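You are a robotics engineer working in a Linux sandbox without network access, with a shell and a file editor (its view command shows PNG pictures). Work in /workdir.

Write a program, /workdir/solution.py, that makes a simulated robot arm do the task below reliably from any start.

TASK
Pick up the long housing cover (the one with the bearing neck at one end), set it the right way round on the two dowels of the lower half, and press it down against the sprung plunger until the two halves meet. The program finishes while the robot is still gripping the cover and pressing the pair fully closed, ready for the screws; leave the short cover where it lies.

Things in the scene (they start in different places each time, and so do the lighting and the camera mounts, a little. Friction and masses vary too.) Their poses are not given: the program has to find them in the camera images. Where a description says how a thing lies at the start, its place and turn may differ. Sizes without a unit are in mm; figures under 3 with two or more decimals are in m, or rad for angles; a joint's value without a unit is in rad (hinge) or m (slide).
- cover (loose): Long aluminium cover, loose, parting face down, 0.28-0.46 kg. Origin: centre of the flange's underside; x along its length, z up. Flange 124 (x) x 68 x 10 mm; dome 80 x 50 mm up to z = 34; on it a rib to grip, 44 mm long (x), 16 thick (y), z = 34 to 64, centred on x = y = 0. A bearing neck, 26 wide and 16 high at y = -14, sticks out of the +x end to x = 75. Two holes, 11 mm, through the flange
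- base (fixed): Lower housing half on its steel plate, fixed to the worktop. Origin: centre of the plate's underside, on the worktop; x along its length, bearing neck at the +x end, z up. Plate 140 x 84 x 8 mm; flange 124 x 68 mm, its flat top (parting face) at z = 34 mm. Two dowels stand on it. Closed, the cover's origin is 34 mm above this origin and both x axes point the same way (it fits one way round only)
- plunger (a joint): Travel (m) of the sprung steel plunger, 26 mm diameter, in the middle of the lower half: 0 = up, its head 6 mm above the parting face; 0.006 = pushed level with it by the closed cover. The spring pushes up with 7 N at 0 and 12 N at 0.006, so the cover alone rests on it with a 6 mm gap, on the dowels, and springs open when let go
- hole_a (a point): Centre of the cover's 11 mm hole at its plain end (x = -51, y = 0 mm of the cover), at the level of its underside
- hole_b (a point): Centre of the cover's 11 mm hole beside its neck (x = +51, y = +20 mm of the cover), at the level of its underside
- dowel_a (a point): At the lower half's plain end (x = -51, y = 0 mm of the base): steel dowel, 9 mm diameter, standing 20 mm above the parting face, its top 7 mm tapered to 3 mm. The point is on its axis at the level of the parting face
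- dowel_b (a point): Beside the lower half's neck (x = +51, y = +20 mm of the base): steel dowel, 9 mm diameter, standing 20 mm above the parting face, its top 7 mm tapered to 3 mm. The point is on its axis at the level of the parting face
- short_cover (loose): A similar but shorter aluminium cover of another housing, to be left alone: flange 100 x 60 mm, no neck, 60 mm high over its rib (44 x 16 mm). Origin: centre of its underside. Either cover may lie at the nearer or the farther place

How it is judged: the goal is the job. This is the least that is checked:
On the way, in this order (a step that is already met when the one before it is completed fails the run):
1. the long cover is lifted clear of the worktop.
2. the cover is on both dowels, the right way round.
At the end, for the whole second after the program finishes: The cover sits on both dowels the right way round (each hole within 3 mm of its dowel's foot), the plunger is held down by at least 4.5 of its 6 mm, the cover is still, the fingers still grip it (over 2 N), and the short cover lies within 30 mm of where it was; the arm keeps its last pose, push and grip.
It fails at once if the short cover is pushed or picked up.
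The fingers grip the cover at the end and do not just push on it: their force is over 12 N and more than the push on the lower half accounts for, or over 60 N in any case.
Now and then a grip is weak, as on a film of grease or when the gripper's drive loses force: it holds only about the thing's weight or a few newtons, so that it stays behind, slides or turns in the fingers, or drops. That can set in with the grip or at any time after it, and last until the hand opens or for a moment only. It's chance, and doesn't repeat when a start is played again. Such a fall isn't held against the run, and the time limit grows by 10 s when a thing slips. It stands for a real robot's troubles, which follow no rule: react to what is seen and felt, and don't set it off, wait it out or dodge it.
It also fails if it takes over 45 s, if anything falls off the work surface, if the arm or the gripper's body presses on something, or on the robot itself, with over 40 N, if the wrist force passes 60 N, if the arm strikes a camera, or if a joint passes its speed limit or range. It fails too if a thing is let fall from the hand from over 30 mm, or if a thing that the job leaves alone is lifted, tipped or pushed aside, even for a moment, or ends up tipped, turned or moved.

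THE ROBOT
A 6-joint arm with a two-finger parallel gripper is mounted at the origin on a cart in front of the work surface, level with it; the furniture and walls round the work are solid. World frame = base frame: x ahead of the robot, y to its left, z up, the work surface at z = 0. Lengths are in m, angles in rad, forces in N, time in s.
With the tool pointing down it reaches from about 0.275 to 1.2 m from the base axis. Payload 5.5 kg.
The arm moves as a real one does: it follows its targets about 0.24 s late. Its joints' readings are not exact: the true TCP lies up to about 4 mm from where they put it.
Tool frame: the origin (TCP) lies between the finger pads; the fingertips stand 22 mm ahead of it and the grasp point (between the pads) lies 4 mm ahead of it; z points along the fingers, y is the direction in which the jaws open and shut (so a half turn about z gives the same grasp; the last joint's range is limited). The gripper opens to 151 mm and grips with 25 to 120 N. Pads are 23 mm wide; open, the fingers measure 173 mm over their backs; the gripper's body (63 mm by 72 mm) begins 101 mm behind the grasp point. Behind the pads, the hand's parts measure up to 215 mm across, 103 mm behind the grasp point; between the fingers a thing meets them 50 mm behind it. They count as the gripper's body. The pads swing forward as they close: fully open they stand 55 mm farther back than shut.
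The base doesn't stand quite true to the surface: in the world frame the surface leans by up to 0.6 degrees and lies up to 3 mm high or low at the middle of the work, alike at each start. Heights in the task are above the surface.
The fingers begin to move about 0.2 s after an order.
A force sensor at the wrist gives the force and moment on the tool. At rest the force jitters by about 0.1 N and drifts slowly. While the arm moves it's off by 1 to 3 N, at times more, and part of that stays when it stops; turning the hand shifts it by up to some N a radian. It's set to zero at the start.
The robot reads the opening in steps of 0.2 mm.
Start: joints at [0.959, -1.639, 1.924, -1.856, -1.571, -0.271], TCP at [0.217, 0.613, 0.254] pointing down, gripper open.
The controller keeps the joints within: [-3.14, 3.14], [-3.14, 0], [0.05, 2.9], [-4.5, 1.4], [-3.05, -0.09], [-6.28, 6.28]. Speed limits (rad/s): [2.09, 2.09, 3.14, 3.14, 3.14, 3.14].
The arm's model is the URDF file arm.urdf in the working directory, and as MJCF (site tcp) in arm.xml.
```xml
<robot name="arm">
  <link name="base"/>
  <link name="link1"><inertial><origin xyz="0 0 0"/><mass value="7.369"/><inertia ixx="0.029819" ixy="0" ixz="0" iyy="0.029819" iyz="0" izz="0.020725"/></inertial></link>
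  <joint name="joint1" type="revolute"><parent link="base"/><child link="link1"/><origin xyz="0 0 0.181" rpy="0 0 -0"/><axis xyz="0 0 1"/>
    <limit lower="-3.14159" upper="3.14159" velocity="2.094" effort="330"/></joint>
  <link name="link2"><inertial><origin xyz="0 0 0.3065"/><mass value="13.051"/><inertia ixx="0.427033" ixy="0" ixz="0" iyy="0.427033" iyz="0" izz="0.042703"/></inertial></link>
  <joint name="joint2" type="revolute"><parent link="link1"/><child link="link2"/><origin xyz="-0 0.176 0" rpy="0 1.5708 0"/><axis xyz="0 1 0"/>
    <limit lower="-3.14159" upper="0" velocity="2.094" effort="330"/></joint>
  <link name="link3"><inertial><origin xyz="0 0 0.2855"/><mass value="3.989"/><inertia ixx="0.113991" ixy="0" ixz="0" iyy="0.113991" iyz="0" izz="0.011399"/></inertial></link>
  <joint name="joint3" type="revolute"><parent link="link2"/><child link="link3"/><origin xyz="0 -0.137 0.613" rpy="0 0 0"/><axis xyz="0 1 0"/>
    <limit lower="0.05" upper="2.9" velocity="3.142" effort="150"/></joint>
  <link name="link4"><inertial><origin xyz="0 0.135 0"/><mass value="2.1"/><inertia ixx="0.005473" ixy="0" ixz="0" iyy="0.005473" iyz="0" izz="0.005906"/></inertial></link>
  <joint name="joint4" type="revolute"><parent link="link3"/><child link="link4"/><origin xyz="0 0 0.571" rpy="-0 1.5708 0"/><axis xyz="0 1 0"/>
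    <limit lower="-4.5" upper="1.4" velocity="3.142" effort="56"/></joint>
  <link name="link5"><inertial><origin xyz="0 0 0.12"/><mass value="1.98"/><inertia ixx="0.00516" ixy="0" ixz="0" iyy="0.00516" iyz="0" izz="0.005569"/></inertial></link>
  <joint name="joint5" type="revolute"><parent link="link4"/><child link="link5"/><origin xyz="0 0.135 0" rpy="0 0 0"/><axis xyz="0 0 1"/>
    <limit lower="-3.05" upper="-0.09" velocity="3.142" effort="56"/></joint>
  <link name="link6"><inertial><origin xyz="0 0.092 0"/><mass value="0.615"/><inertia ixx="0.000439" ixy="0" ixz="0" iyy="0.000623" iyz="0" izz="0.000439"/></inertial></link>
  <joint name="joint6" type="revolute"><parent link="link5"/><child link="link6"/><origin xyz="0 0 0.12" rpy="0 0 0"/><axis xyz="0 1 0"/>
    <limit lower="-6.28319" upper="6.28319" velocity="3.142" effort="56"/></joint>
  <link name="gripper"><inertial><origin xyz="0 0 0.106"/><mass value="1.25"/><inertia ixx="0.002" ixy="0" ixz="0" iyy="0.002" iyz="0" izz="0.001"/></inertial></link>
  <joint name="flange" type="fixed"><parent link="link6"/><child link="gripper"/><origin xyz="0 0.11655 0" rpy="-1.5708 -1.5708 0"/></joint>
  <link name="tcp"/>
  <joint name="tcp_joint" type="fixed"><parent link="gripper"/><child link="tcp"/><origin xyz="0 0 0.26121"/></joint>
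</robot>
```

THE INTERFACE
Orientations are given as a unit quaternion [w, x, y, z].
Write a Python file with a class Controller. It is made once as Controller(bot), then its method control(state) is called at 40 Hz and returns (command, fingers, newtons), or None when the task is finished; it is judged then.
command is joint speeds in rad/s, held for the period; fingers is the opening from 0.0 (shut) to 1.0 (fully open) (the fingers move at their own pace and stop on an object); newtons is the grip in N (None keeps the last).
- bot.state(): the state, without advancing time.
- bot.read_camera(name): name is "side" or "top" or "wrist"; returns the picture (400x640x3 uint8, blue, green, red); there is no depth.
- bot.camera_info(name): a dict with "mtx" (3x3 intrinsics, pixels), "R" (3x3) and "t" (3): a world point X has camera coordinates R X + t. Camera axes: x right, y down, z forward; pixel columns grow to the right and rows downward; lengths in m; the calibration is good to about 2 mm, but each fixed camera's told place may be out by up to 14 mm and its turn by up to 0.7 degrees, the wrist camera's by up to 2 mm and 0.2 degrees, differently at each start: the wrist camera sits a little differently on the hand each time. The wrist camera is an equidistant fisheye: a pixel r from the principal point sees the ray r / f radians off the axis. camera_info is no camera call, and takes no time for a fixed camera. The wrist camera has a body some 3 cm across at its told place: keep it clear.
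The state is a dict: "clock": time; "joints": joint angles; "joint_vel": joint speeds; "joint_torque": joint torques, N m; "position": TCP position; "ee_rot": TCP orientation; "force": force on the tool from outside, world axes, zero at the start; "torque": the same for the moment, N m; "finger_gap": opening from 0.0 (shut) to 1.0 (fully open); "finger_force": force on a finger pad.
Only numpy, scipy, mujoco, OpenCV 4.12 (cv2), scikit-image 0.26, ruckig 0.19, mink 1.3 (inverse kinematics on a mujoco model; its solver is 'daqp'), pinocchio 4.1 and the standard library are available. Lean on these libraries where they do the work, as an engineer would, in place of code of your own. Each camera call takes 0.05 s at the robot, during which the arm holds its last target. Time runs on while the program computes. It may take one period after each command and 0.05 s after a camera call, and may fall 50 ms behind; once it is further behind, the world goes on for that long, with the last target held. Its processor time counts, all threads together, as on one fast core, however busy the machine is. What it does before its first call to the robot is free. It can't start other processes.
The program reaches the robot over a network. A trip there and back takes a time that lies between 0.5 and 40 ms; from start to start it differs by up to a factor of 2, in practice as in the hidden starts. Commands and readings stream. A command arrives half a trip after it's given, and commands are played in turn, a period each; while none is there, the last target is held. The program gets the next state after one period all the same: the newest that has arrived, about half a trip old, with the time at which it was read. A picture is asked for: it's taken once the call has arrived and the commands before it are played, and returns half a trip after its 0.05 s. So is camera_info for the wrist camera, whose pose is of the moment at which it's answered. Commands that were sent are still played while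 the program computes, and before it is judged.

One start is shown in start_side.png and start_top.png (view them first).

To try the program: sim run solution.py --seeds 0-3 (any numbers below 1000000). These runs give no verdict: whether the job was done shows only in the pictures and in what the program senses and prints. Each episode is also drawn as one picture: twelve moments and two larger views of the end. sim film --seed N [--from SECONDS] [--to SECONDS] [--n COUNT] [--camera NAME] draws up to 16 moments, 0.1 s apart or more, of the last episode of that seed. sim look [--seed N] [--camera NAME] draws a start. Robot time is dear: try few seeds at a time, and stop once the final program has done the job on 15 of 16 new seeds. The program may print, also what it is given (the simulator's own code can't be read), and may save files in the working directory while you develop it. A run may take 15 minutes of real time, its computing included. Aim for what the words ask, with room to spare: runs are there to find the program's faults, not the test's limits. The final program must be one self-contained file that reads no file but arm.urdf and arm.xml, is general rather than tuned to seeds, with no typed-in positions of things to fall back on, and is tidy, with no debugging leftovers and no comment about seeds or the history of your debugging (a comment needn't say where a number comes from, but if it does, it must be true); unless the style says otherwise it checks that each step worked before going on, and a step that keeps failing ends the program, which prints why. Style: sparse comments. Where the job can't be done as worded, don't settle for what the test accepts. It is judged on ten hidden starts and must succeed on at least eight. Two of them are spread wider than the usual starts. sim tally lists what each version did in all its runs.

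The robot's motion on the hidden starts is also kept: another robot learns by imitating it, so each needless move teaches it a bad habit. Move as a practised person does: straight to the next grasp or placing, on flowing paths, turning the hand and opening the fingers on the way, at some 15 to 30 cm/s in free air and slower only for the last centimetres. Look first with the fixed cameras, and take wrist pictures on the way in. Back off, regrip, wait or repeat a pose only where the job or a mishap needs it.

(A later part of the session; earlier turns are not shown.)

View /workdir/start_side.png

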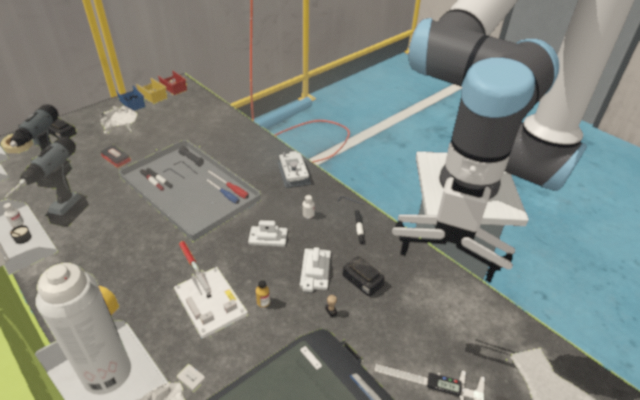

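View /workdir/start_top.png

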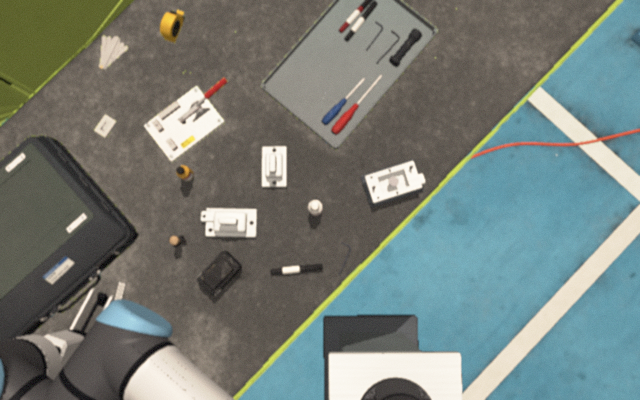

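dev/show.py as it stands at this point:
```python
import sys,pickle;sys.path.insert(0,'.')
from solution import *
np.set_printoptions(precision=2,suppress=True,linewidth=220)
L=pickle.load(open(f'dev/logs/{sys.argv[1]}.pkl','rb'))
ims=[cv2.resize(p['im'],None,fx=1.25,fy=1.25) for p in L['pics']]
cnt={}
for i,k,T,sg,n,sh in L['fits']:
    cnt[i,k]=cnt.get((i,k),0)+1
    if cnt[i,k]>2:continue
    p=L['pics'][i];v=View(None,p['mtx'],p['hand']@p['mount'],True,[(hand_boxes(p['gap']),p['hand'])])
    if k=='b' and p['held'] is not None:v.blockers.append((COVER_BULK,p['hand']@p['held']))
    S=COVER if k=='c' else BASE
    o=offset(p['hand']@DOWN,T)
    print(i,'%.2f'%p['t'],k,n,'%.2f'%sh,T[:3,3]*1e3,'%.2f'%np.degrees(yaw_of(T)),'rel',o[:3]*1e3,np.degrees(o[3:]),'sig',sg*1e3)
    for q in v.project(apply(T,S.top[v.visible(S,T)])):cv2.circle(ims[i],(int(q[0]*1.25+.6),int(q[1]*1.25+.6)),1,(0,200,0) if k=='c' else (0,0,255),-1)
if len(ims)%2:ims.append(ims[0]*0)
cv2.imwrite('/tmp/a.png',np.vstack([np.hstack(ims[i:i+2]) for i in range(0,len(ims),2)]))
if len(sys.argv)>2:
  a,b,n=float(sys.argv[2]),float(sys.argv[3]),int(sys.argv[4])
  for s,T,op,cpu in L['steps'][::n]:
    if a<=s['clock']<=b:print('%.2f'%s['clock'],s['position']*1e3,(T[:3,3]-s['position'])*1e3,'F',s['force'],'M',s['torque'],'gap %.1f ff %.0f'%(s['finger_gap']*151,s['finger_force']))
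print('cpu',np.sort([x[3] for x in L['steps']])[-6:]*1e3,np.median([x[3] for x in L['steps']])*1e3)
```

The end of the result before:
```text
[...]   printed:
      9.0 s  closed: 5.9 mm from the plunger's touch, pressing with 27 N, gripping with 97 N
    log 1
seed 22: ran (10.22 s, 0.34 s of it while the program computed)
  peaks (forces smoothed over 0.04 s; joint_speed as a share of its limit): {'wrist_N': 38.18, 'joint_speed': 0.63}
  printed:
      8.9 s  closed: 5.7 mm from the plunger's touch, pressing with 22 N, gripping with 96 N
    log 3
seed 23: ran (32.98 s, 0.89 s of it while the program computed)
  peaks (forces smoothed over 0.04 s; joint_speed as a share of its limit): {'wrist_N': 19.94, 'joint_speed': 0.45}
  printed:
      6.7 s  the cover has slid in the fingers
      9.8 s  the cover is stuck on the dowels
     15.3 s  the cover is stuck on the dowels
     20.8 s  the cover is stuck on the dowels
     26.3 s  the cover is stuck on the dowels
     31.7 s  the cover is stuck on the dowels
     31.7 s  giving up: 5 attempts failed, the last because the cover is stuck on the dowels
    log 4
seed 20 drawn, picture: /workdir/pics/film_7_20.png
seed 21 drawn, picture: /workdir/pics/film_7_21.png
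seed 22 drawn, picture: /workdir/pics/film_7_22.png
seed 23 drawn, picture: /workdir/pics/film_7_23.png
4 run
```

```bash
cd /workdir; python dev/show.py 4 3 10 3; python -c "
import cv2;cv2.imwrite('/tmp/b.png',cv2.imread('/tmp/a.png')[:1500])"
```

View /tmp/b.png

View /workdir/pics/film_7_23.png

```text
0 1.82 c 89 0.95 [624.81 232.69   3.19] 34.11 rel [ -24.81 -285.57 -189.79] [  0.     0.   -18.51] sig [0.15 0.76 0.82 0.17 0.17 4.71]
1 2.86 c 102 0.97 [625.62 228.72   1.58] 34.15 rel [   1.8   -30.4  -135.17] [ 0.    0.   -2.79] sig [0.26 0.12 0.57 0.17 0.17 2.48]
2 6.03 c 46 0.68 [617.88  83.78  86.69] -47.61 rel [ -0.37   0.   -62.54] [0. 0. 0.] sig [0.41 0.11 0.59 3.49 3.48 3.84]
2 6.03 c 46 0.68 [617.88  83.76  86.46] -47.59 rel [ -0.36  -0.   -62.77] [ 0.   -0.1   0.02] sig [ 0.69  0.11  0.78  3.   41.47  4.69]
2 6.03 b 77 0.90 [614.56 -14.07   0.64] -102.80 rel [  69.72  -68.38 -148.58] [  0.04  -0.02 -55.19] sig [0.45 0.28 1.03 0.17 0.17 2.59]
3 6.68 c 40 0.59 [614.94   6.16  88.  ] -93.12 rel [ -0.33   0.01 -61.21] [-0.01 -0.07 -0.09] sig [0.53 0.12 0.45 3.9  3.82 2.81]
3 6.68 c 40 0.59 [615.3    7.15  90.  ] -93.46 rel [ -1.33   0.32 -59.21] [ 0.    1.33 -0.44] sig [ 0.73  0.2   1.23  3.   31.22  4.83]
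3 6.68 b 15 1.00 [617.2  -12.96   0.68] -102.62 rel [  18.66    3.34 -148.53] [ 0.04 -0.   -9.59] sig [0.22 0.22 1.58 0.17 0.17 3.43]
4 11.46 c 48 0.62 [627.83  36.26  98.25] -102.62 rel [ 14.33  -0.01 -61.13] [ 0.02 -0.72 -0.02] sig [ 1.    0.07  0.44  3.47 17.18  2.55]
4 11.46 c 48 0.62 [627.83  36.26  98.37] -102.63 rel [ 14.32  -0.   -61.  ] [ 0.03 -0.14 -0.03] sig [ 8.    0.07  0.52  3.   21.08  2.91]
4 11.46 b 48 1.00 [618.09 -12.48   4.14] -102.87 rel [  64.33    1.2  -155.07] [ 0.05 -0.19 -0.27] sig [0.22 0.31 0.96 0.17 0.17 7.23]
5 11.99 c 48 0.62 [620.67  -3.77  98.1 ] -102.74 rel [ 14.33  -0.02 -61.1 ] [ 0.02 -0.66 -0.04] sig [ 1.12  0.07  0.39  3.87 13.11  2.12]
5 11.99 c 51 0.67 [621.31  -0.95  98.13] -102.75 rel [ 11.43  -0.02 -61.12] [ 0.02 -0.55 -0.06] sig [ 0.63  0.08  0.55  3.   20.98  2.89]
5 11.99 b 20 1.00 [617.79 -12.81   4.05] -102.88 rel [  25.49   -0.68 -154.96] [ 0.1  -1.04 -0.18] sig [0.24 0.62 1.53 0.17 0.17 8.48]
6 16.96 c 48 0.62 [628.61  36.25  99.41] -102.90 rel [ 14.33  -0.02 -61.08] [ 0.02 -0.49 -0.04] sig [ 1.23  0.07  0.38  4.24 11.08  2.  ]
6 16.96 c 48 0.62 [628.62  36.25  99.5 ] -102.91 rel [ 14.32  -0.01 -60.99] [ 0.02 -0.03 -0.05] sig [ 8.    0.07  0.52  3.   21.2   2.92]
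6 16.96 b 45 0.96 [618.2  -12.38   4.83] -103.02 rel [  64.17    0.73 -155.6 ] [ 0.05 -0.07 -0.16] sig [0.22 0.32 0.96 0.17 0.17 7.39]
7 17.44 c 51 0.65 [621.64   0.22  99.37] -102.95 rel [ 14.09  -0.03 -61.07] [ 0.02 -0.54 -0.05] sig [0.56 0.07 0.37 4.57 9.73 1.96]
7 17.44 c 51 0.65 [621.65   0.25  99.35] -102.97 rel [ 14.05  -0.03 -61.09] [ 0.02 -0.61 -0.07] sig [ 0.62  0.07  0.52  3.   20.62  2.91]
7 17.44 b 24 1.00 [618.04 -12.58   4.71] -103.01 rel [  27.99   -0.58 -155.63] [ 0.06 -0.38 -0.12] sig [0.2  0.52 1.51 0.17 0.17 8.1 ]
8 22.44 c 48 0.62 [629.03  36.67  99.64] -103.04 rel [ 14.09  -0.02 -61.06] [ 0.02 -0.44 -0.04] sig [0.75 0.07 0.37 4.88 8.86 1.95]
8 22.44 c 48 0.62 [629.03  36.67  99.74] -103.05 rel [ 14.09  -0.01 -60.97] [ 0.02  0.06 -0.05] sig [ 8.    0.07  0.52  3.   21.06  2.9 ]
8 22.44 b 45 0.94 [618.35 -12.33   5.3 ] -103.22 rel [  64.32    0.67 -155.35] [ 0.05 -0.06 -0.22] sig [0.21 0.3  0.97 0.17 0.17 6.93]
9 22.92 c 51 0.65 [621.94   1.23  99.59] -103.09 rel [ 14.52  -0.04 -61.07] [ 0.02 -0.4  -0.05] sig [0.68 0.07 0.37 5.17 8.21 1.94]
9 22.92 c 52 0.67 [621.8    0.58  99.56] -103.11 rel [ 15.19  -0.04 -61.09] [ 0.02 -0.37 -0.07] sig [ 0.51  0.07  0.51  3.   20.75  2.93]
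9 22.92 b 24 0.92 [618.11 -12.54   5.16] -103.23 rel [  29.33   -0.57 -155.41] [ 0.06 -0.31 -0.19] sig [0.2  0.52 1.51 0.17 0.17 8.07]
10 27.85 c 48 0.62 [629.42  37.27  99.72] -103.26 rel [ 14.52  -0.02 -61.07] [ 0.02 -0.34 -0.04] sig [0.85 0.07 0.37 5.44 7.76 1.95]
10 27.85 c 48 0.62 [629.43  37.27  99.81] -103.24 rel [ 14.52  -0.02 -60.99] [ 0.02  0.29 -0.02] sig [ 8.    0.07  0.52  3.   21.53  2.94]
10 27.85 b 47 0.98 [618.36 -12.31   5.01] -103.20 rel [  65.38    0.61 -155.75] [ 0.05 -0.04  0.01] sig [0.22 0.3  0.96 0.17 0.17 7.04]
11 28.33 c 51 0.65 [622.36   1.81  99.76] -103.26 rel [ 15.08  -0.05 -61.01] [ 0.02 -0.34 -0.06] sig [0.77 0.07 0.37 5.69 7.38 1.94]
11 28.33 c 52 0.65 [622.12   0.74  99.87] -103.28 rel [ 16.18  -0.03 -60.9 ] [ 0.02 -0.51 -0.09] sig [ 0.5   0.07  0.49  3.   20.43  2.87]
11 28.33 b 26 1.00 [618.18 -12.72   4.86] -103.15 rel [  30.54   -0.7  -155.85] [ 0.06 -0.22  0.05] sig [0.21 0.52 1.5  0.17 0.17 8.19]
3.06 [621.78 235.95 123.91] [  3.38  -4.72 -19.68] F [-0.06 -0.48  0.43] M [-0.06 -0.07  0.  ] gap 44.0 ff 0
3.13 [623.32 234.35 119.22] [  2.05  -4.83 -24.72] F [-0.26 -0.64  0.07] M [-0.04 -0.05  0.02] gap 44.0 ff 0
3.21 [624.3  232.97 113.  ] [  1.3   -4.22 -28.25] F [0.16 0.11 0.8 ] M [-0.   -0.03  0.01] gap 44.0 ff 0
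3.28 [624.91 231.6  105.39] [  0.71  -2.88 -30.22] F [-0.33 -0.3   0.57] M [-0.02 -0.02 -0.  ] gap 44.0 ff 0
3.36 [625.33 230.49  96.87] [  0.3   -1.77 -29.59] F [0.21 0.86 1.21] M [-0.03 -0.03  0.  ] gap 44.0 ff 0
3.43 [625.55 229.75  87.97] [  0.07  -1.03 -25.09] F [-0.    0.58 -0.93] M [-0.03 -0.03  0.02] gap 44.0 ff 0
3.51 [625.6  229.3   79.58] [  0.03  -0.58 -17.94] F [ 0.84  0.37 -0.91] M [-0.03 -0.03  0.02] gap 44.0 ff 0
3.58 [625.53 229.03  72.76] [  0.09  -0.31 -11.18] F [-0.66 -0.91 -0.64] M [-0.01 -0.01  0.01] gap 44.0 ff 0
3.66 [625.48 228.87  68.07] [ 0.14 -0.15 -6.5 ] F [ 0.02 -0.79 -0.31] M [-0.   -0.02  0.01] gap 44.0 ff 0
3.73 [625.49 228.8   65.23] [ 0.13 -0.08 -3.65] F [-0.55 -0.62 -0.29] M [-0.02 -0.02  0.03] gap 44.0 ff 0
3.81 [625.53 228.76  63.59] [ 0.09 -0.04 -2.02] F [ 0.01 -0.02 -0.03] M [ 0.   -0.04  0.03] gap 41.4 ff 0
3.88 [625.56 228.74  62.68] [ 0.06 -0.02 -1.1 ] F [-0.26 -0.36 -0.07] M [-0.   -0.04  0.03] gap 29.7 ff 0
3.96 [625.59 228.73  62.18] [ 0.04 -0.01 -0.6 ] F [ 0.   -0.66  0.3 ] M [0.02 0.01 0.02] gap 17.7 ff 0
4.03 [626.64 228.82  63.01] [-1.02 -0.1  -1.33] F [-2.42 -0.01 17.15] M [-0.09  0.88  0.01] gap 10.3 ff 95
4.11 [626.66 228.81  62.96] [-1.04 -0.1   0.24] F [-5.07 -0.84 19.9 ] M [-0.33  1.97  0.01] gap 10.3 ff 95
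4.18 [626.65 228.82  63.02] [-1.02 -0.1   5.04] F [-1.25 -0.05 13.  ] M [-0.04  0.58  0.01] gap 10.3 ff 94
4.26 [626.16 228.77  63.25] [-0.53 -0.05 13.61] F [ 0.21  0.06 -3.84] M [ 0.02 -0.11  0.  ] gap 10.3 ff 93
4.33 [625.17 228.67  64.85] [ 0.45  0.05 24.52] F [-0.57 -0.54 -5.22] M [-0.03  0.07  0.  ] gap 10.3 ff 93
4.41 [625.01 228.65  69.68] [ 0.62  0.07 34.33] F [-0.42 -0.66 -5.26] M [-0.03 -0.    0.01] gap 10.3 ff 93
4.48 [625.07 228.65  77.6 ] [ 0.55  0.07 41.23] F [-0.72  0.22 -4.65] M [-0.03  0.01  0.01] gap 10.3 ff 93
4.56 [625.26 228.67  88.16] [ 0.37  0.05 43.79] F [-0.97 -0.43 -4.59] M [-0.02 -0.02 -0.01] gap 10.3 ff 93
4.63 [625.5  228.7  100.41] [ 0.12 -0.12 41.16] F [-0.24  0.18 -4.32] M [-0.02 -0.01  0.02] gap 10.3 ff 93
4.71 [625.73 228.72 112.99] [-0.16 -1.14 34.26] F [ 0.19  0.79 -3.25] M [0.   0.01 0.03] gap 10.3 ff 93
4.78 [625.86 228.62 124.45] [-0.44 -3.72 24.89] F [ 0.22  0.11 -2.27] M [ 0.03 -0.02  0.01] gap 10.3 ff 93
4.86 [625.86 228.08 133.64] [-0.69 -7.85 15.93] F [-0.43  1.13 -3.34] M [ 0.07 -0.03 -0.  ] gap 10.3 ff 93
4.93 [625.72 226.63 140.08] [ -0.89 -13.08   9.5 ] F [-0.96  0.03 -2.19] M [ 0.09 -0.    0.  ] gap 10.3 ff 93
5.01 [625.44 223.85 144.06] [ -1.08 -18.98   5.52] F [ 0.54  1.46 -2.34] M [ 0.11 -0.01 -0.01] gap 10.3 ff 93
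5.08 [625.1  219.46 146.36] [ -1.3  -25.25   3.22] F [-0.6   1.5  -2.05] M [ 0.14 -0.   -0.  ] gap 10.3 ff 93
5.16 [624.71 213.3  147.64] [ -1.56 -31.28   1.93] F [-0.62  0.3  -3.52] M [ 0.15 -0.01  0.02] gap 10.3 ff 93
5.23 [624.3  205.3  148.36] [ -1.82 -36.17   1.22] F [ 0.13  0.37 -4.42] M [ 0.13 -0.01  0.01] gap 10.3 ff 93
5.31 [623.86 195.61 148.77] [ -2.07 -39.45   0.81] F [-0.59 -0.24 -3.42] M [ 0.09 -0.01  0.  ] gap 10.3 ff 93
5.38 [623.31 184.63 148.98] [ -2.21 -41.44   0.6 ] F [-0.32 -0.14 -4.91] M [ 0.05 -0.01 -0.  ] gap 10.3 ff 93
5.46 [622.75 172.8  149.1 ] [ -2.33 -42.59   0.48] F [ 0.75 -0.49 -4.88] M [ 0.05 -0.01  0.02] gap 10.3 ff 93
5.53 [622.14 160.48 149.17] [ -2.41 -43.23   0.41] F [-0.33  0.02 -4.5 ] M [ 0.03 -0.01  0.01] gap 10.3 ff 93
5.61 [621.51 147.87 149.2 ] [ -2.47 -43.59   0.37] F [-0.63 -0.76 -5.41] M [ 0.   -0.03  0.01] gap 10.3 ff 93
5.68 [620.86 135.11 149.22] [ -2.5  -43.8    0.35] F [-1.59  1.36 -3.81] M [-0.01 -0.01  0.01] gap 10.3 ff 93
5.76 [620.2  122.25 149.23] [ -2.52 -43.91   0.35] F [-1.57  0.93 -2.42] M [-0.   -0.02 -0.01] gap 10.3 ff 93
5.83 [619.53 109.35 149.23] [ -2.54 -43.98   0.34] F [-0.8  -0.83 -4.14] M [ 0.   -0.02  0.01] gap 10.3 ff 93
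5.91 [618.85  96.43 149.23] [ -2.55 -44.03   0.34] F [-1.14 -1.25 -2.27] M [-0.02 -0.02  0.01] gap 10.3 ff 93
5.98 [618.17  83.5  149.23] [ -2.54 -44.05   0.35] F [-1.8  -0.63 -1.91] M [-0.   -0.03  0.01] gap 10.3 ff 93
6.18 [616.53  55.08 149.22] [ -1.2  -28.03   0.36] F [-0.31 -2.05 -2.67] M [-0.06 -0.01  0.01] gap 10.3 ff 93
6.26 [616.08  47.76 149.22] [ -0.86 -31.15   0.36] F [-1.37  0.21 -3.75] M [ 0.12 -0.01 -0.  ] gap 10.3 ff 93
6.33 [615.75  39.23 149.21] [ -0.65 -30.61   0.36] F [-0.06 -0.36 -5.61] M [ 0.06 -0.03  0.01] gap 10.3 ff 93
6.41 [615.52  30.12 149.22] [ -0.54 -28.31   0.36] F [-0.51 -0.03 -2.37] M [-0.04 -0.04 -0.  ] gap 10.3 ff 93
6.48 [615.32  21.36 149.21] [ -0.45 -26.15   0.36] F [-1.49  0.39 -4.5 ] M [-0.07 -0.01 -0.01] gap 10.3 ff 93
6.56 [615.13  13.27 149.21] [ -0.38 -23.63   0.37] F [-2.29 -1.18 -2.77] M [-0.06 -0.04 -0.  ] gap 10.3 ff 93
6.63 [614.96   5.83 149.21] [ -0.32 -19.31   0.37] F [-1.55 -0.62 -2.83] M [-0.08 -0.04 -0.02] gap 10.3 ff 93
6.81 [614.61  -6.75 149.21] [ 0.46 -6.7   0.37] F [-1.18 -0.82 -3.19] M [-0.1  -0.03 -0.02] gap 10.3 ff 93
6.88 [614.54  -9.52 149.21] [ 1.65 -1.25  0.02] F [-1.65 -0.59 -3.87] M [-0.12 -0.01 -0.01] gap 10.3 ff 93
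6.96 [614.68 -10.98 149.19] [ 2.67  4.1  -2.4 ] F [-1.09 -1.   -3.67] M [-0.14 -0.01 -0.02] gap 10.3 ff 93
7.03 [615.21 -10.8  148.92] [ 3.3   7.53 -7.25] F [-1.15 -0.66 -4.05] M [-0.12 -0.   -0.04] gap 10.3 ff 93
7.11 [616.05  -9.24 147.73] [  3.56   7.9  -12.04] F [-1.34 -0.68 -3.2 ] M [-0.12 -0.02 -0.03] gap 10.3 ff 93
7.18 [617.02  -6.95 145.08] [  2.92   5.95 -15.39] F [-1.43  0.25 -3.17] M [-0.07 -0.02 -0.02] gap 10.3 ff 93
7.26 [617.96  -4.77 141.12] [  1.98   3.77 -17.25] F [-0.66 -0.02 -3.12] M [-0.07 -0.05 -0.04] gap 10.3 ff 93
7.33 [618.66  -3.21 136.3 ] [  1.28   2.21 -16.57] F [-1.08 -0.56 -3.63] M [-0.1  -0.05 -0.  ] gap 10.3 ff 93
7.41 [619.08  -2.25 131.12] [  0.86   1.26 -12.84] F [-0.65  0.56 -4.6 ] M [-0.13 -0.03 -0.02] gap 10.3 ff 93
7.48 [619.26  -1.65 126.42] [ 0.68  0.66 -9.27] F [-0.44  0.49 -4.78] M [-0.13 -0.01 -0.01] gap 10.3 ff 93
7.56 [619.36  -1.31 122.84] [ 0.58  0.31 -6.81] F [-1.29 -0.01 -4.89] M [-0.15 -0.02 -0.01] gap 10.3 ff 93
7.63 [619.45  -1.12 120.24] [ 0.49  0.12 -5.34] F [-0.43 -0.06 -4.45] M [-0.16 -0.01 -0.01] gap 10.3 ff 93
7.71 [619.51  -1.02 118.28] [ 0.43  0.02 -4.5 ] F [-0.79  0.09 -3.84] M [-0.17 -0.04 -0.  ] gap 10.3 ff 93
7.78 [619.73  -1.07 116.88] [ 0.21  0.07 -0.8 ] F [-2.88 -1.38  6.06] M [-0.27  0.73  0.05] gap 10.3 ff 95
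7.86 [620.34  -1.26 116.29] [-0.4   0.26 -0.2 ] F [-4.67 -1.83 13.27] M [-0.04  1.28  0.12] gap 10.3 ff 96
7.93 [620.53  -1.24 116.27] [-0.6   0.24 -0.15] F [-3.86 -0.61 11.85] M [0.29 1.   0.09] gap 10.3 ff 96
8.01 [620.53  -1.19 116.38] [-0.61  0.18 -0.26] F [-3.1  -0.38  9.63] M [0.33 0.68 0.04] gap 10.3 ff 95
8.08 [620.49  -1.15 116.48] [-0.57  0.14 -0.36] F [-2.52 -0.28  8.22] M [0.34 0.47 0.04] gap 10.3 ff 95
8.16 [620.45  -1.12 116.55] [-0.53  0.12 -0.45] F [-2.35 -0.19  7.57] M [0.35 0.35 0.02] gap 10.3 ff 95
8.23 [620.43  -1.11 116.59] [-0.51  0.1  -0.5 ] F [-1.97 -0.07  7.19] M [0.34 0.24 0.01] gap 10.3 ff 95
8.31 [620.42  -1.1  116.61] [-0.5   0.1  -0.54] F [-1.99 -0.19  6.99] M [0.34 0.2  0.01] gap 10.3 ff 95
8.38 [620.41  -1.1  116.62] [-0.49  0.09 -0.57] F [-1.9  -0.29  6.9 ] M [0.34 0.19 0.01] gap 10.3 ff 95
8.46 [620.41  -1.1  116.61] [-0.49  0.09 -0.59] F [-2.05 -0.18  6.91] M [0.32 0.19 0.01] gap 10.3 ff 95
8.53 [620.41  -1.1  116.61] [-0.49  0.09 -0.6 ] F [-1.83 -0.21  7.03] M [0.32 0.21 0.01] gap 10.3 ff 95
8.61 [620.41  -1.1  116.6 ] [-0.49  0.1  -0.61] F [-1.92 -0.24  7.07] M [0.33 0.23 0.02] gap 10.3 ff 95
8.68 [620.42  -1.11 116.59] [-0.5   0.1  -0.62] F [-2.   -0.11  7.34] M [0.31 0.26 0.02] gap 10.3 ff 95
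8.76 [620.42  -1.11 116.58] [-0.5   0.11 -0.63] F [-2.07 -0.29  7.57] M [0.31 0.28 0.02] gap 10.3 ff 95
8.83 [620.42  -1.12 116.57] [-0.5   0.11 -0.63] F [-2.18 -0.28  7.66] M [0.31 0.32 0.02] gap 10.3 ff 95
8.91 [620.43  -1.12 116.56] [-0.51  0.11 -0.64] F [-2.31 -0.28  7.78] M [0.31 0.37 0.03] gap 10.3 ff 95
8.98 [620.43  -1.12 116.55] [-0.51  0.12 -0.64] F [-2.42 -0.35  8.04] M [0.3  0.38 0.02] gap 10.3 ff 95
9.06 [620.43  -1.13 116.54] [-0.51  0.12 -0.65] F [-2.48 -0.28  8.02] M [0.29 0.41 0.03] gap 10.3 ff 95
9.13 [620.44  -1.13 116.53] [-0.52  0.12 -0.65] F [-2.49 -0.37  8.1 ] M [0.3  0.44 0.03] gap 10.3 ff 95
9.21 [620.44  -1.13 116.53] [-0.52  0.12 -0.65] F [-2.58 -0.22  8.2 ] M [0.28 0.46 0.05] gap 10.3 ff 95
9.28 [620.44  -1.13 116.52] [-0.52  0.13 -0.65] F [-2.5  -0.22  8.27] M [0.29 0.49 0.05] gap 10.3 ff 95
9.36 [620.44  -1.14 116.51] [-0.52  0.13 -0.66] F [-2.74 -0.32  8.35] M [0.29 0.5  0.03] gap 10.3 ff 95
9.43 [620.44  -1.14 116.5 ] [-0.52  0.13 -0.66] F [-2.67 -0.53  8.47] M [0.28 0.52 0.06] gap 10.3 ff 95
9.51 [620.45  -1.14 116.5 ] [-0.52  0.14 -0.66] F [-2.66 -0.44  8.66] M [0.28 0.54 0.04] gap 10.3 ff 95
9.58 [620.45  -1.14 116.49] [-0.53  0.14 -0.66] F [-2.77 -0.4   8.72] M [0.28 0.54 0.05] gap 10.3 ff 95
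9.66 [620.45  -1.15 116.49] [-0.53  0.14 -0.66] F [-2.8  -0.44  8.63] M [0.3  0.56 0.06] gap 10.3 ff 95
9.73 [620.45  -1.15 116.48] [-0.53  0.14 -0.66] F [-2.83 -0.41  8.72] M [0.28 0.58 0.05] gap 10.3 ff 95
9.81 [620.45  -1.15 116.48] [-0.53  0.14 -0.67] F [-2.9  -0.48  8.91] M [0.29 0.58 0.04] gap 10.3 ff 95
9.88 [620.45  -1.15 116.48] [-0.53  0.14 -0.31] F [-2.99 -0.46  8.96] M [0.27 0.59 0.05] gap 10.3 ff 95
9.96 [620.45  -1.15 116.49] [-0.53  0.14  2.14] F [-2.84 -0.42  8.67] M [0.3  0.53 0.04] gap 10.3 ff 95
cpu [ 75.94  85.6   87.74  97.32  98.17 367.37] 0.0
```

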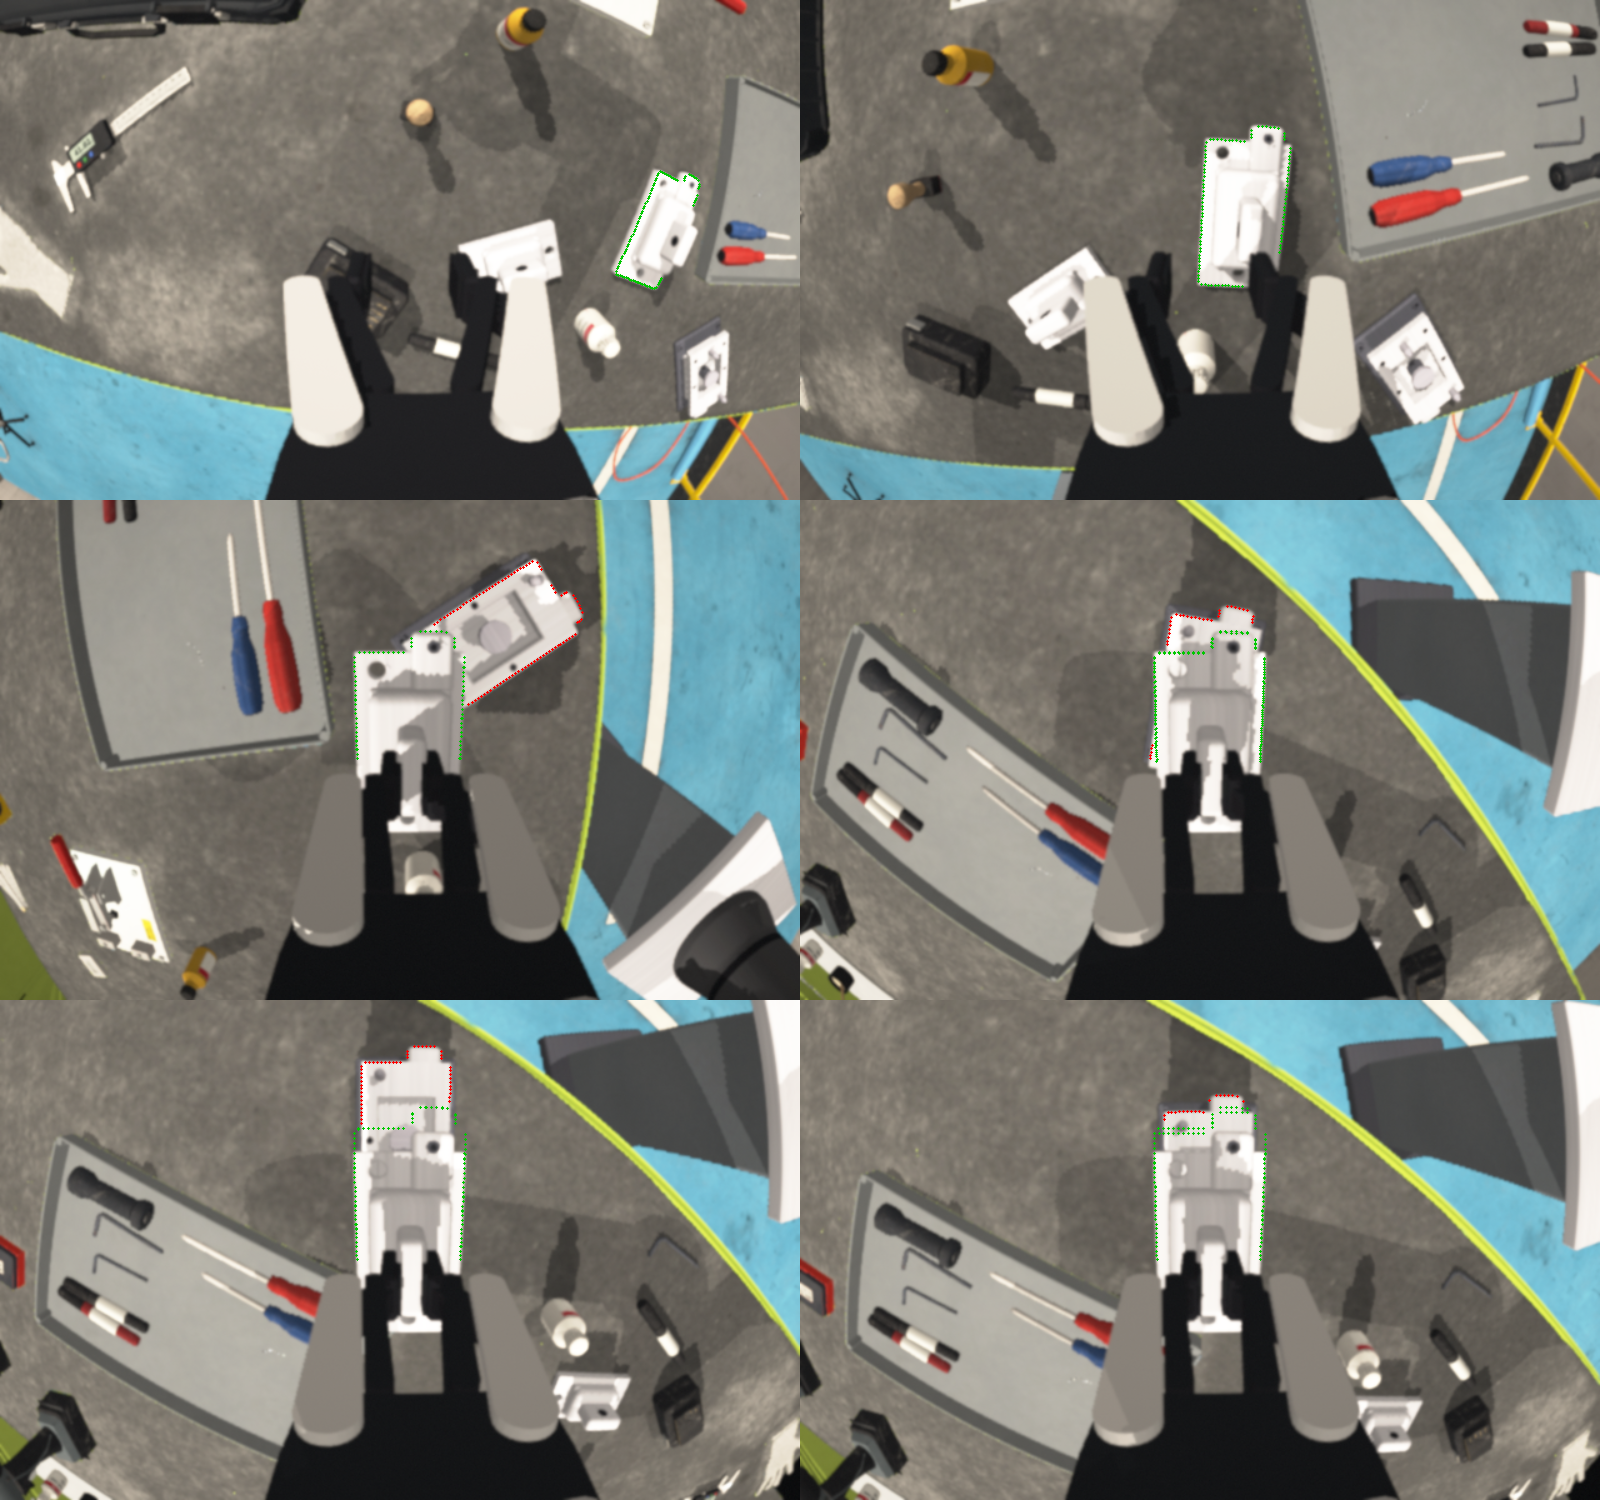

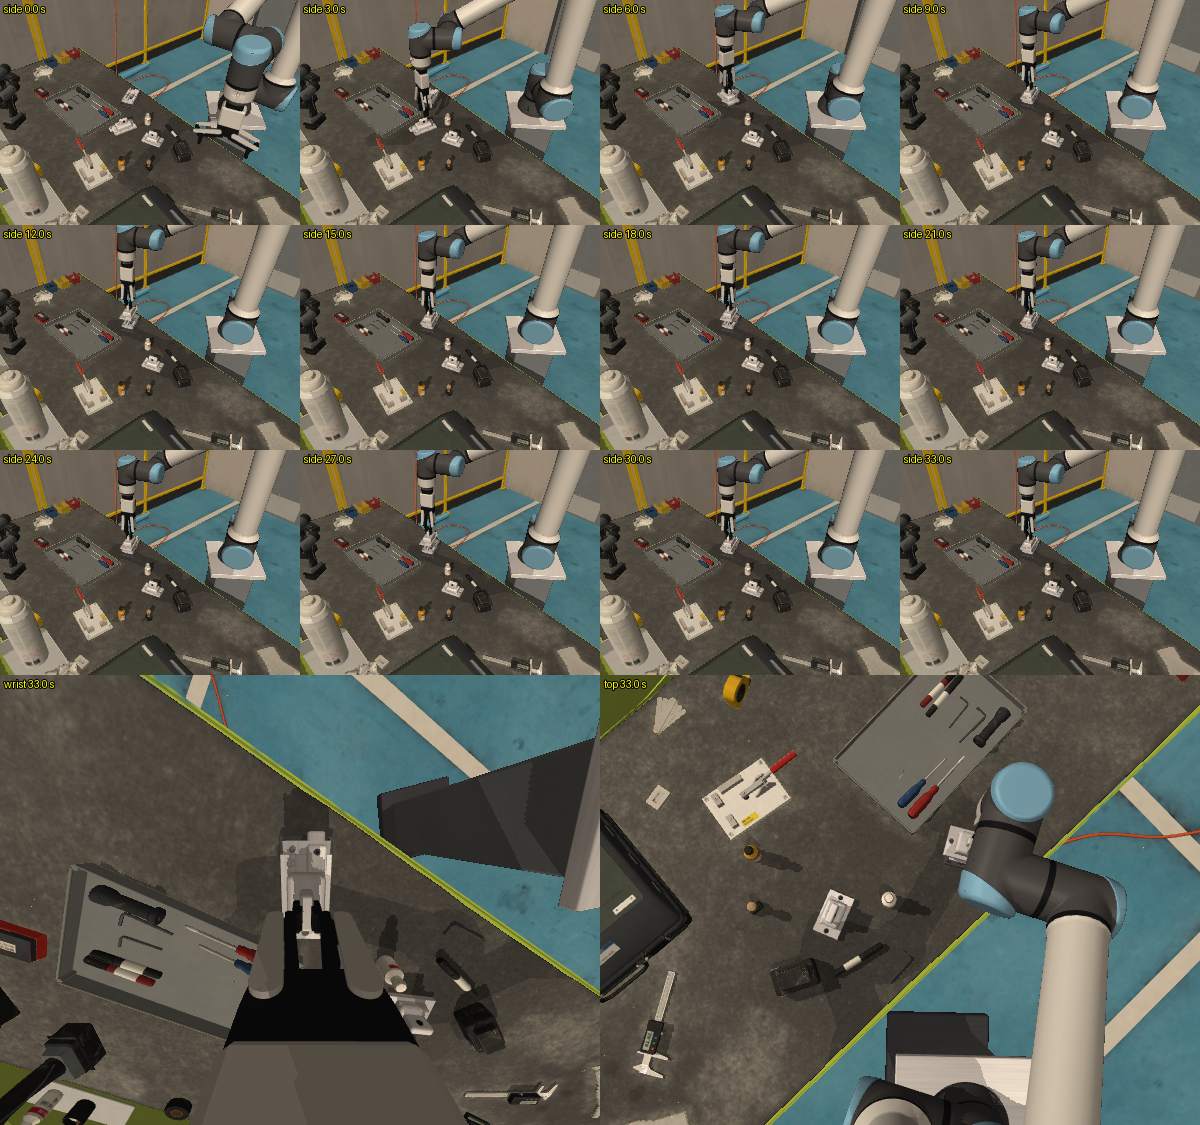

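```bash
cd /workdir; python dev/show.py 1; python dev/show.py 2;  python dev/show.py 3 6.3 10 2; cat > dev/peak.py <<'E'
import sys,pickle,numpy as np
np.set_printoptions(precision=1,suppress=True,linewidth=220)
for k in sys.argv[1:]:
    S=pickle.load(open(f'dev/logs/{k}.pkl','rb'))['steps'];F=np.array([s[0]['force'] for s in S]);t=np.array([s[0]['clock'] for s in S]);M=np.array([s[0]['torque'] for s in S])
    ff=np.array([s[0]['finger_force'] for s in S]);g=np.argmax(ff>50);z=np.array([s[0]['position'][2] for s in S])
    pre=(t>t[g]+2)&(z>z[-1]+.007)&(z<z[-1]+.02);tare=(t>t[g]+2)&(z>z[-1]+.021)&(z<z[-1]+.03)
    f0,m0=F[tare].mean(0),M[tare].mean(0);f,m=F[-4:].mean(0)-f0,M[-4:].mean(0)-m0
    print(k,'grip peak',F[g:g+10,2].max().round(1),'dowel',abs(F[pre]-f0).max(0),'press peak',(F[-70:]-f0)[:,2].max().round(1),'end',f,'cop',np.array([-(m[1]+.321*f[0]),m[0]-.321*f[1]])/f[2]*1e3)
E
python dev/peak.py 0 1 2 3
```

```text
0 1.27 c 69 1.00 [473.97 304.84   0.41] 40.56 rel [-118.53 -271.45 -217.44] [ -0.     0.   -21.93] sig [0.43 1.42 1.62 0.17 0.17 6.75]
1 2.34 c 100 0.97 [472.78 303.9    1.2 ] 40.53 rel [  -3.22  -28.66 -139.71] [ 0.   -0.   -3.39] sig [0.3  0.12 0.65 0.17 0.17 2.64]
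2 5.54 c 65 0.96 [578.3  121.53  87.01] -46.08 rel [ -0.92   0.17 -61.92] [0.   0.   0.01] sig [0.39 0.1  0.45 3.49 3.44 2.99]
2 5.54 c 65 0.96 [578.28 121.52  86.82] -46.07 rel [ -0.93   0.16 -62.1 ] [-0.   -0.1   0.02] sig [ 0.42  0.1   0.72  3.   21.29  3.06]
2 5.54 b 85 0.88 [650.26   0.1    2.39] -103.55 rel [ 136.52  -32.15 -146.48] [  0.04  -0.02 -57.46] sig [0.1  0.07 0.58 0.17 0.17 1.88]
3 6.14 c 36 0.53 [633.65  24.08  87.16] -93.69 rel [ -1.11   0.2  -61.77] [-0.   -0.   -0.01] sig [0.47 0.12 0.51 3.9  3.82 2.71]
3 6.14 c 37 0.54 [633.78  24.55  87.85] -94.01 rel [ -1.59   0.3  -61.09] [ 0.    1.79 -0.33] sig [ 0.57  0.23  1.43  3.   54.77  8.99]
3 6.14 b 55 0.87 [650.51  -0.97   2.17] -103.50 rel [  22.81   18.7  -146.75] [ 0.04  0.   -9.82] sig [0.17 0.13 0.98 0.17 0.17 2.15]
4 9.03 c 65 0.96 [651.16  -1.54  38.53] -103.52 rel [ -0.59   0.15 -59.58] [-0.04 -0.13 -0.03] sig [0.38 0.09 0.4  4.26 4.1  2.26]
4 9.03 c 65 0.96 [651.09  -1.89  39.2 ] -103.52 rel [ -0.23   0.17 -58.91] [-0.   -0.61 -0.03] sig [ 0.44  0.1   0.74  3.   21.75  2.99]
cpu [ 12.4   19.04  28.99  43.07  68.8  397.12] 0.0
0 1.38 c 123 1.00 [375.93 309.75   0.36] -71.01 rel [  13.46 -226.88 -209.45] [ -0.     0.   -96.01] sig [0.75 0.17 0.99 0.17 0.17 2.64]
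1 2.43 c 113 1.00 [377.85 310.38   0.46] -71.00 rel [  23.45    5.62 -138.28] [-0.01  0.   -7.12] sig [0.14 0.06 0.41 0.17 0.17 1.7 ]
2 5.01 c 62 0.89 [445.29 253.78  86.48] -76.78 rel [  0.86   0.27 -61.54] [-0.   -0.    0.14] sig [0.39 0.1  0.47 3.49 3.45 3.  ]
2 5.01 c 62 0.89 [445.29 253.73  86.19] -76.75 rel [  0.91   0.25 -61.83] [-0.   -0.47  0.17] sig [ 0.43  0.1   0.68  3.   22.51  3.2 ]
2 5.01 b 82 1.00 [580.93 137.11   0.95] -88.77 rel [ 145.21  106.03 -146.99] [  0.03  -0.   -11.86] sig [0.16 0.67 1.53 0.17 0.17 3.32]
3 5.61 c 55 0.79 [554.86 162.15  87.19] -85.61 rel [  0.89   0.39 -61.22] [-0.01  0.    0.07] sig [0.33 0.09 0.44 3.89 3.81 2.4 ]
3 5.61 c 55 0.79 [554.95 162.27  87.84] -85.82 rel [  0.78   0.49 -60.58] [-0.    1.31 -0.15] sig [ 0.31  0.11  0.74  3.   26.96  3.99]
3 5.61 b 67 0.96 [581.12 135.57   0.55] -88.67 rel [  29.38   24.63 -147.86] [ 0.04 -0.   -3.  ] sig [0.15 0.11 0.62 0.17 0.17 2.  ]
4 8.38 c 65 0.93 [581.66 134.9   35.33] -88.67 rel [  1.5    0.25 -60.77] [-0.02  0.01  0.06] sig [0.4  0.08 0.38 4.26 4.07 2.05]
4 8.38 c 64 0.91 [581.71 134.37  35.84] -88.72 rel [  2.04   0.29 -60.27] [-0.01  0.95  0.01] sig [ 0.3   0.09  0.67  3.   20.46  2.83]
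cpu [ 13.39  18.43  22.96  31.78  62.64 497.7 ] 0.0
0 1.88 c 53 0.96 [457.88 340.33  -1.64] 171.34 rel [ -82.36   18.37 -168.72] [ 0.  -0.  22.1] sig [ 0.88  0.49  2.23  0.17  0.17 10.9 ]
1 2.38 c 81 0.96 [458.84 340.8   -1.11] 172.01 rel [  -9.22   -1.97 -135.79] [-0.  -0.   2.4] sig [0.33 0.12 0.65 0.17 0.17 3.51]
2 5.23 c 62 0.91 [525.22 194.67  86.  ] -138.50 rel [  0.17   0.16 -60.63] [-0.    0.01  0.23] sig [0.42 0.1  0.45 3.49 3.45 2.96]
2 5.23 c 62 0.91 [525.26 194.69  86.12] -138.52 rel [  0.12   0.17 -60.51] [-0.    0.33  0.2 ] sig [ 0.43  0.1   0.74  3.   21.96  3.  ]
2 5.23 b 108 0.92 [599.37  36.99  -2.57] -84.09 rel [  48.41  167.61 -149.16] [ 0.03  0.01 54.64] sig [0.55 0.58 1.18 0.17 0.17 2.92]
3 5.83 c 41 0.60 [578.59  67.46  85.99] -94.21 rel [ -0.08   0.23 -60.73] [-0.    0.03  0.29] sig [0.44 0.15 0.59 3.9  3.81 2.67]
3 5.83 c 38 0.58 [579.69  68.02  92.9 ] -94.85 rel [ -0.72   1.28 -53.81] [-0.01  5.11 -0.35] sig [ 0.47  0.22  1.4   3.   32.56  4.82]
3 5.83 b 60 0.95 [595.18  38.41  -0.78] -84.32 rel [  27.57   19.1  -147.48] [ 0.03  0.   10.18] sig [0.16 0.17 0.95 0.17 0.17 2.6 ]
4 8.93 c 65 0.96 [594.88  38.18  34.76] -84.22 rel [  0.09   0.03 -61.04] [0.01 0.06 0.38] sig [0.34 0.09 0.41 4.26 4.09 2.22]
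4 8.93 c 65 0.96 [594.79  38.2   34.93] -84.08 rel [  0.07  -0.06 -60.88] [-0.    0.57  0.52] sig [ 0.35  0.11  0.78  3.   22.88  3.1 ]
6.30 [596.08  38.64 139.96] [ -1.13  -0.3  -16.9 ] F [ 0.48  0.01 -1.54] M [-0.   -0.03  0.01] gap 11.0 ff 92
6.35 [595.75  38.52 136.98] [ -0.81  -0.18 -17.39] F [-0.25 -0.42 -2.25] M [-0.02 -0.03  0.  ] gap 11.0 ff 92
6.40 [595.48  38.45 133.69] [ -0.54  -0.12 -16.48] F [-0.45  0.01 -2.94] M [-0.   -0.02  0.01] gap 11.0 ff 92
6.45 [595.26  38.42 130.25] [ -0.32  -0.09 -14.07] F [-0.76  0.13 -2.55] M [-0.01 -0.03 -0.  ] gap 11.0 ff 92
6.50 [595.07  38.41 126.88] [ -0.12  -0.08 -11.45] F [-0.41  0.8  -3.11] M [ 0.01 -0.02  0.  ] gap 11.0 ff 92
6.55 [594.9   38.42 123.89] [ 0.04 -0.08 -9.21] F [-0.62  0.64 -3.35] M [-0.01 -0.02  0.01] gap 11.0 ff 92
6.60 [594.79  38.42 121.41] [ 0.16 -0.08 -7.48] F [ 0.52 -0.06 -2.76] M [ 0.   -0.03  0.01] gap 11.0 ff 92
6.65 [594.73  38.42 119.42] [ 0.22 -0.08 -6.24] F [ 0.18 -0.2  -3.  ] M [-0.   -0.03  0.01] gap 11.0 ff 92
6.70 [594.7   38.41 117.81] [ 0.25 -0.08 -5.38] F [ 0.15  0.44 -2.83] M [-0.02 -0.03  0.02] gap 11.0 ff 92
6.75 [594.69  38.41 116.46] [ 0.26 -0.07 -4.78] F [-0.17  0.22 -3.06] M [ 0.01 -0.04 -0.  ] gap 11.0 ff 92
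6.80 [594.68  38.41 115.31] [ 0.26 -0.07 -4.38] F [-0.19 -0.13 -2.77] M [ 0.02 -0.03  0.01] gap 11.0 ff 92
6.85 [594.68  38.4  114.28] [ 0.27 -0.07 -4.1 ] F [ 0.4  -0.44 -3.43] M [ 0.01 -0.02  0.02] gap 11.0 ff 92
6.90 [594.68  38.4  113.35] [ 0.27 -0.07 -3.92] F [ 0.13  0.02 -3.4 ] M [ 0.   -0.04  0.01] gap 11.0 ff 92
6.95 [594.68  38.4  112.48] [ 0.27 -0.07 -3.8 ] F [ 0.48  0.44 -2.83] M [ 0.   -0.03  0.03] gap 11.0 ff 92
7.00 [594.68  38.4  111.65] [ 0.26 -0.06 -3.72] F [ 0.19  0.18 -2.78] M [-0.   -0.03  0.02] gap 11.0 ff 92
7.05 [594.69  38.4  110.84] [ 0.26 -0.06 -3.66] F [ 0.16  0.35 -3.3 ] M [ 0.01 -0.05  0.02] gap 11.0 ff 92
7.10 [594.69  38.4  110.06] [ 0.26 -0.07 -3.63] F [-0.09  0.07 -2.9 ] M [ 0.01 -0.01  0.  ] gap 11.0 ff 92
7.15 [594.68  38.4  109.28] [ 0.26 -0.07 -3.6 ] F [-0.13  0.04 -2.45] M [ 0.01 -0.03  0.01] gap 11.0 ff 92
7.20 [594.68  38.4  108.52] [ 0.27 -0.06 -3.59] F [-0.44  0.25 -2.77] M [0.07 0.15 0.02] gap 11.0 ff 92
7.25 [594.64  38.4  107.73] [ 0.31 -0.07 -3.55] F [-0.64  0.07 -3.03] M [-0.02  0.24  0.03] gap 11.0 ff 92
7.30 [594.61  38.41 106.96] [ 0.34 -0.07 -3.53] F [-0.76 -0.06 -2.91] M [-0.01  0.27  0.04] gap 11.0 ff 92
7.35 [594.59  38.41 106.19] [ 0.35 -0.07 -3.51] F [-0.94 -0.23 -3.14] M [-0.02  0.28  0.04] gap 11.0 ff 92
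7.40 [594.59  38.41 105.43] [ 0.36 -0.07 -3.5 ] F [-0.6   0.23 -2.92] M [-0.01  0.31  0.06] gap 11.0 ff 92
7.45 [594.58  38.41 104.68] [ 0.36 -0.07 -3.5 ] F [-0.89  0.11 -3.3 ] M [-0.01  0.33  0.03] gap 11.0 ff 92
7.50 [594.58  38.41 103.93] [ 0.37 -0.07 -3.5 ] F [-0.8   0.04 -2.87] M [-0.03  0.33  0.05] gap 11.0 ff 92
7.55 [594.57  38.41 103.17] [ 0.37 -0.07 -3.49] F [-1.47  0.14 -2.84] M [-0.02  0.34  0.03] gap 11.0 ff 92
7.60 [594.57  38.41 102.42] [ 0.38 -0.07 -3.49] F [-1.1   0.19 -2.76] M [-0.02  0.34  0.05] gap 11.0 ff 92
7.65 [594.66  38.4  101.76] [ 0.29 -0.07 -3.58] F [-2.7   1.18  3.82] M [0.17 1.08 0.09] gap 11.0 ff 93
7.70 [594.8   38.36 101.22] [ 0.15 -0.02 -3.79] F [-3.61  0.97  4.93] M [0.14 1.52 0.12] gap 11.0 ff 93
7.75 [594.81  38.35 100.53] [ 0.13 -0.01 -3.85] F [-3.94  1.43  5.18] M [0.15 1.63 0.15] gap 11.0 ff 93
7.80 [594.83  38.35  99.82] [ 0.1  -0.   -3.89] F [-4.06  1.16  6.  ] M [0.12 1.72 0.15] gap 11.0 ff 94
7.85 [594.84  38.34  99.1 ] [ 0.08  0.   -3.92] F [-4.44  0.6   6.63] M [0.13 1.86 0.15] gap 11.0 ff 94
7.90 [594.85  38.33  98.38] [ 0.06  0.01 -3.62] F [-4.51  0.6   7.55] M [0.13 1.96 0.16] gap 11.0 ff 94
7.95 [594.87  38.33  97.66] [ 0.03  0.02 -2.97] F [-5.03  1.03  8.24] M [0.12 2.05 0.17] gap 11.0 ff 94
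8.00 [594.87  38.32  96.98] [ 0.01  0.03 -2.36] F [-5.29  0.91  8.51] M [0.14 2.1  0.17] gap 11.0 ff 94
8.05 [594.88  38.32  96.41] [-0.01  0.03 -1.86] F [-5.16  0.95  9.03] M [0.14 2.17 0.18] gap 11.0 ff 94
8.10 [594.89  38.34  95.99] [-0.04  0.02 -1.5 ] F [-6.87  1.76 13.22] M [0.51 2.69 0.21] gap 11.0 ff 95
8.15 [594.99  38.32  95.87] [-0.18  0.04 -1.41] F [-12.23   2.45  23.18] M [0.7  4.84 0.31] gap 11.0 ff 96
8.20 [595.04  38.31  95.84] [-0.3   0.06 -1.36] F [-15.46   2.81  28.36] M [0.88 6.11 0.28] gap 11.0 ff 97
8.25 [595.07  38.3   95.82] [-0.41  0.08 -1.3 ] F [-17.22   3.26  31.68] M [0.97 6.84 0.27] gap 11.0 ff 98
8.30 [595.08  38.3   95.8 ] [-0.51  0.1  -1.24] F [-18.16   3.1   33.24] M [1.04 7.23 0.27] gap 11.0 ff 98
8.35 [595.07  38.3   95.79] [-0.6   0.11 -1.18] F [-18.41   3.25  33.92] M [1.02 7.33 0.26] gap 11.0 ff 98
8.40 [595.06  38.31  95.79] [-0.67  0.13 -1.12] F [-18.01   3.2   33.51] M [0.99 7.17 0.27] gap 11.0 ff 98
8.45 [595.03  38.31  95.79] [-0.74  0.14 -1.07] F [-17.08   3.05  32.14] M [0.92 6.78 0.27] gap 11.0 ff 98
8.50 [595.    38.31  95.79] [-0.79  0.15 -1.03] F [-15.88   2.67  30.4 ] M [0.85 6.27 0.29] gap 11.0 ff 98
8.55 [594.97  38.31  95.79] [-0.83  0.16 -1.  ] F [-14.47   2.46  28.37] M [0.75 5.69 0.3 ] gap 11.0 ff 98
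8.60 [594.93  38.31  95.8 ] [-0.86  0.17 -0.98] F [-12.93   2.31  26.49] M [0.66 5.07 0.3 ] gap 11.0 ff 97
8.65 [594.89  38.32  95.8 ] [-0.87  0.17 -0.97] F [-11.19   1.87  24.26] M [0.56 4.44 0.32] gap 11.0 ff 97
8.70 [594.85  38.32  95.8 ] [-0.88  0.18 -0.96] F [-9.99  1.51 22.44] M [0.48 3.91 0.32] gap 11.0 ff 96
8.75 [594.82  38.32  95.8 ] [-0.88  0.18 -0.97] F [-8.83  1.57 20.87] M [0.42 3.44 0.31] gap 11.0 ff 96
8.80 [594.78  38.32  95.8 ] [-0.88  0.18 -0.99] F [-7.63  1.37 19.67] M [0.34 3.01 0.3 ] gap 11.0 ff 96
8.85 [594.76  38.32  95.8 ] [-0.89  0.19 -1.01] F [-6.77  1.29 18.78] M [0.3  2.66 0.28] gap 11.0 ff 96
cpu [  8.07  12.76  15.7   33.19  83.71 362.61] 0.0
0 grip peak 28.0 dowel [0.7 0.8 1. ] press peak 26.4 end [-3.7  0.7 23.8] cop [-8.2  5.3]
1 grip peak 31.3 dowel [0.7 1.  1.2] press peak 27.6 end [-8.4  3.1 27.4] cop [-24.1   6.2]
2 grip peak 33.0 dowel [0.5 1.1 0.7] press peak 29.6 end [-11.1   0.2  29.4] cop [-31.6  -6.3]
3 grip peak 28.6 dowel [1.4 0.5 0.6] press peak 37.0 end [-6.9  1.2 22. ] cop [-25.4  -2.3]
```

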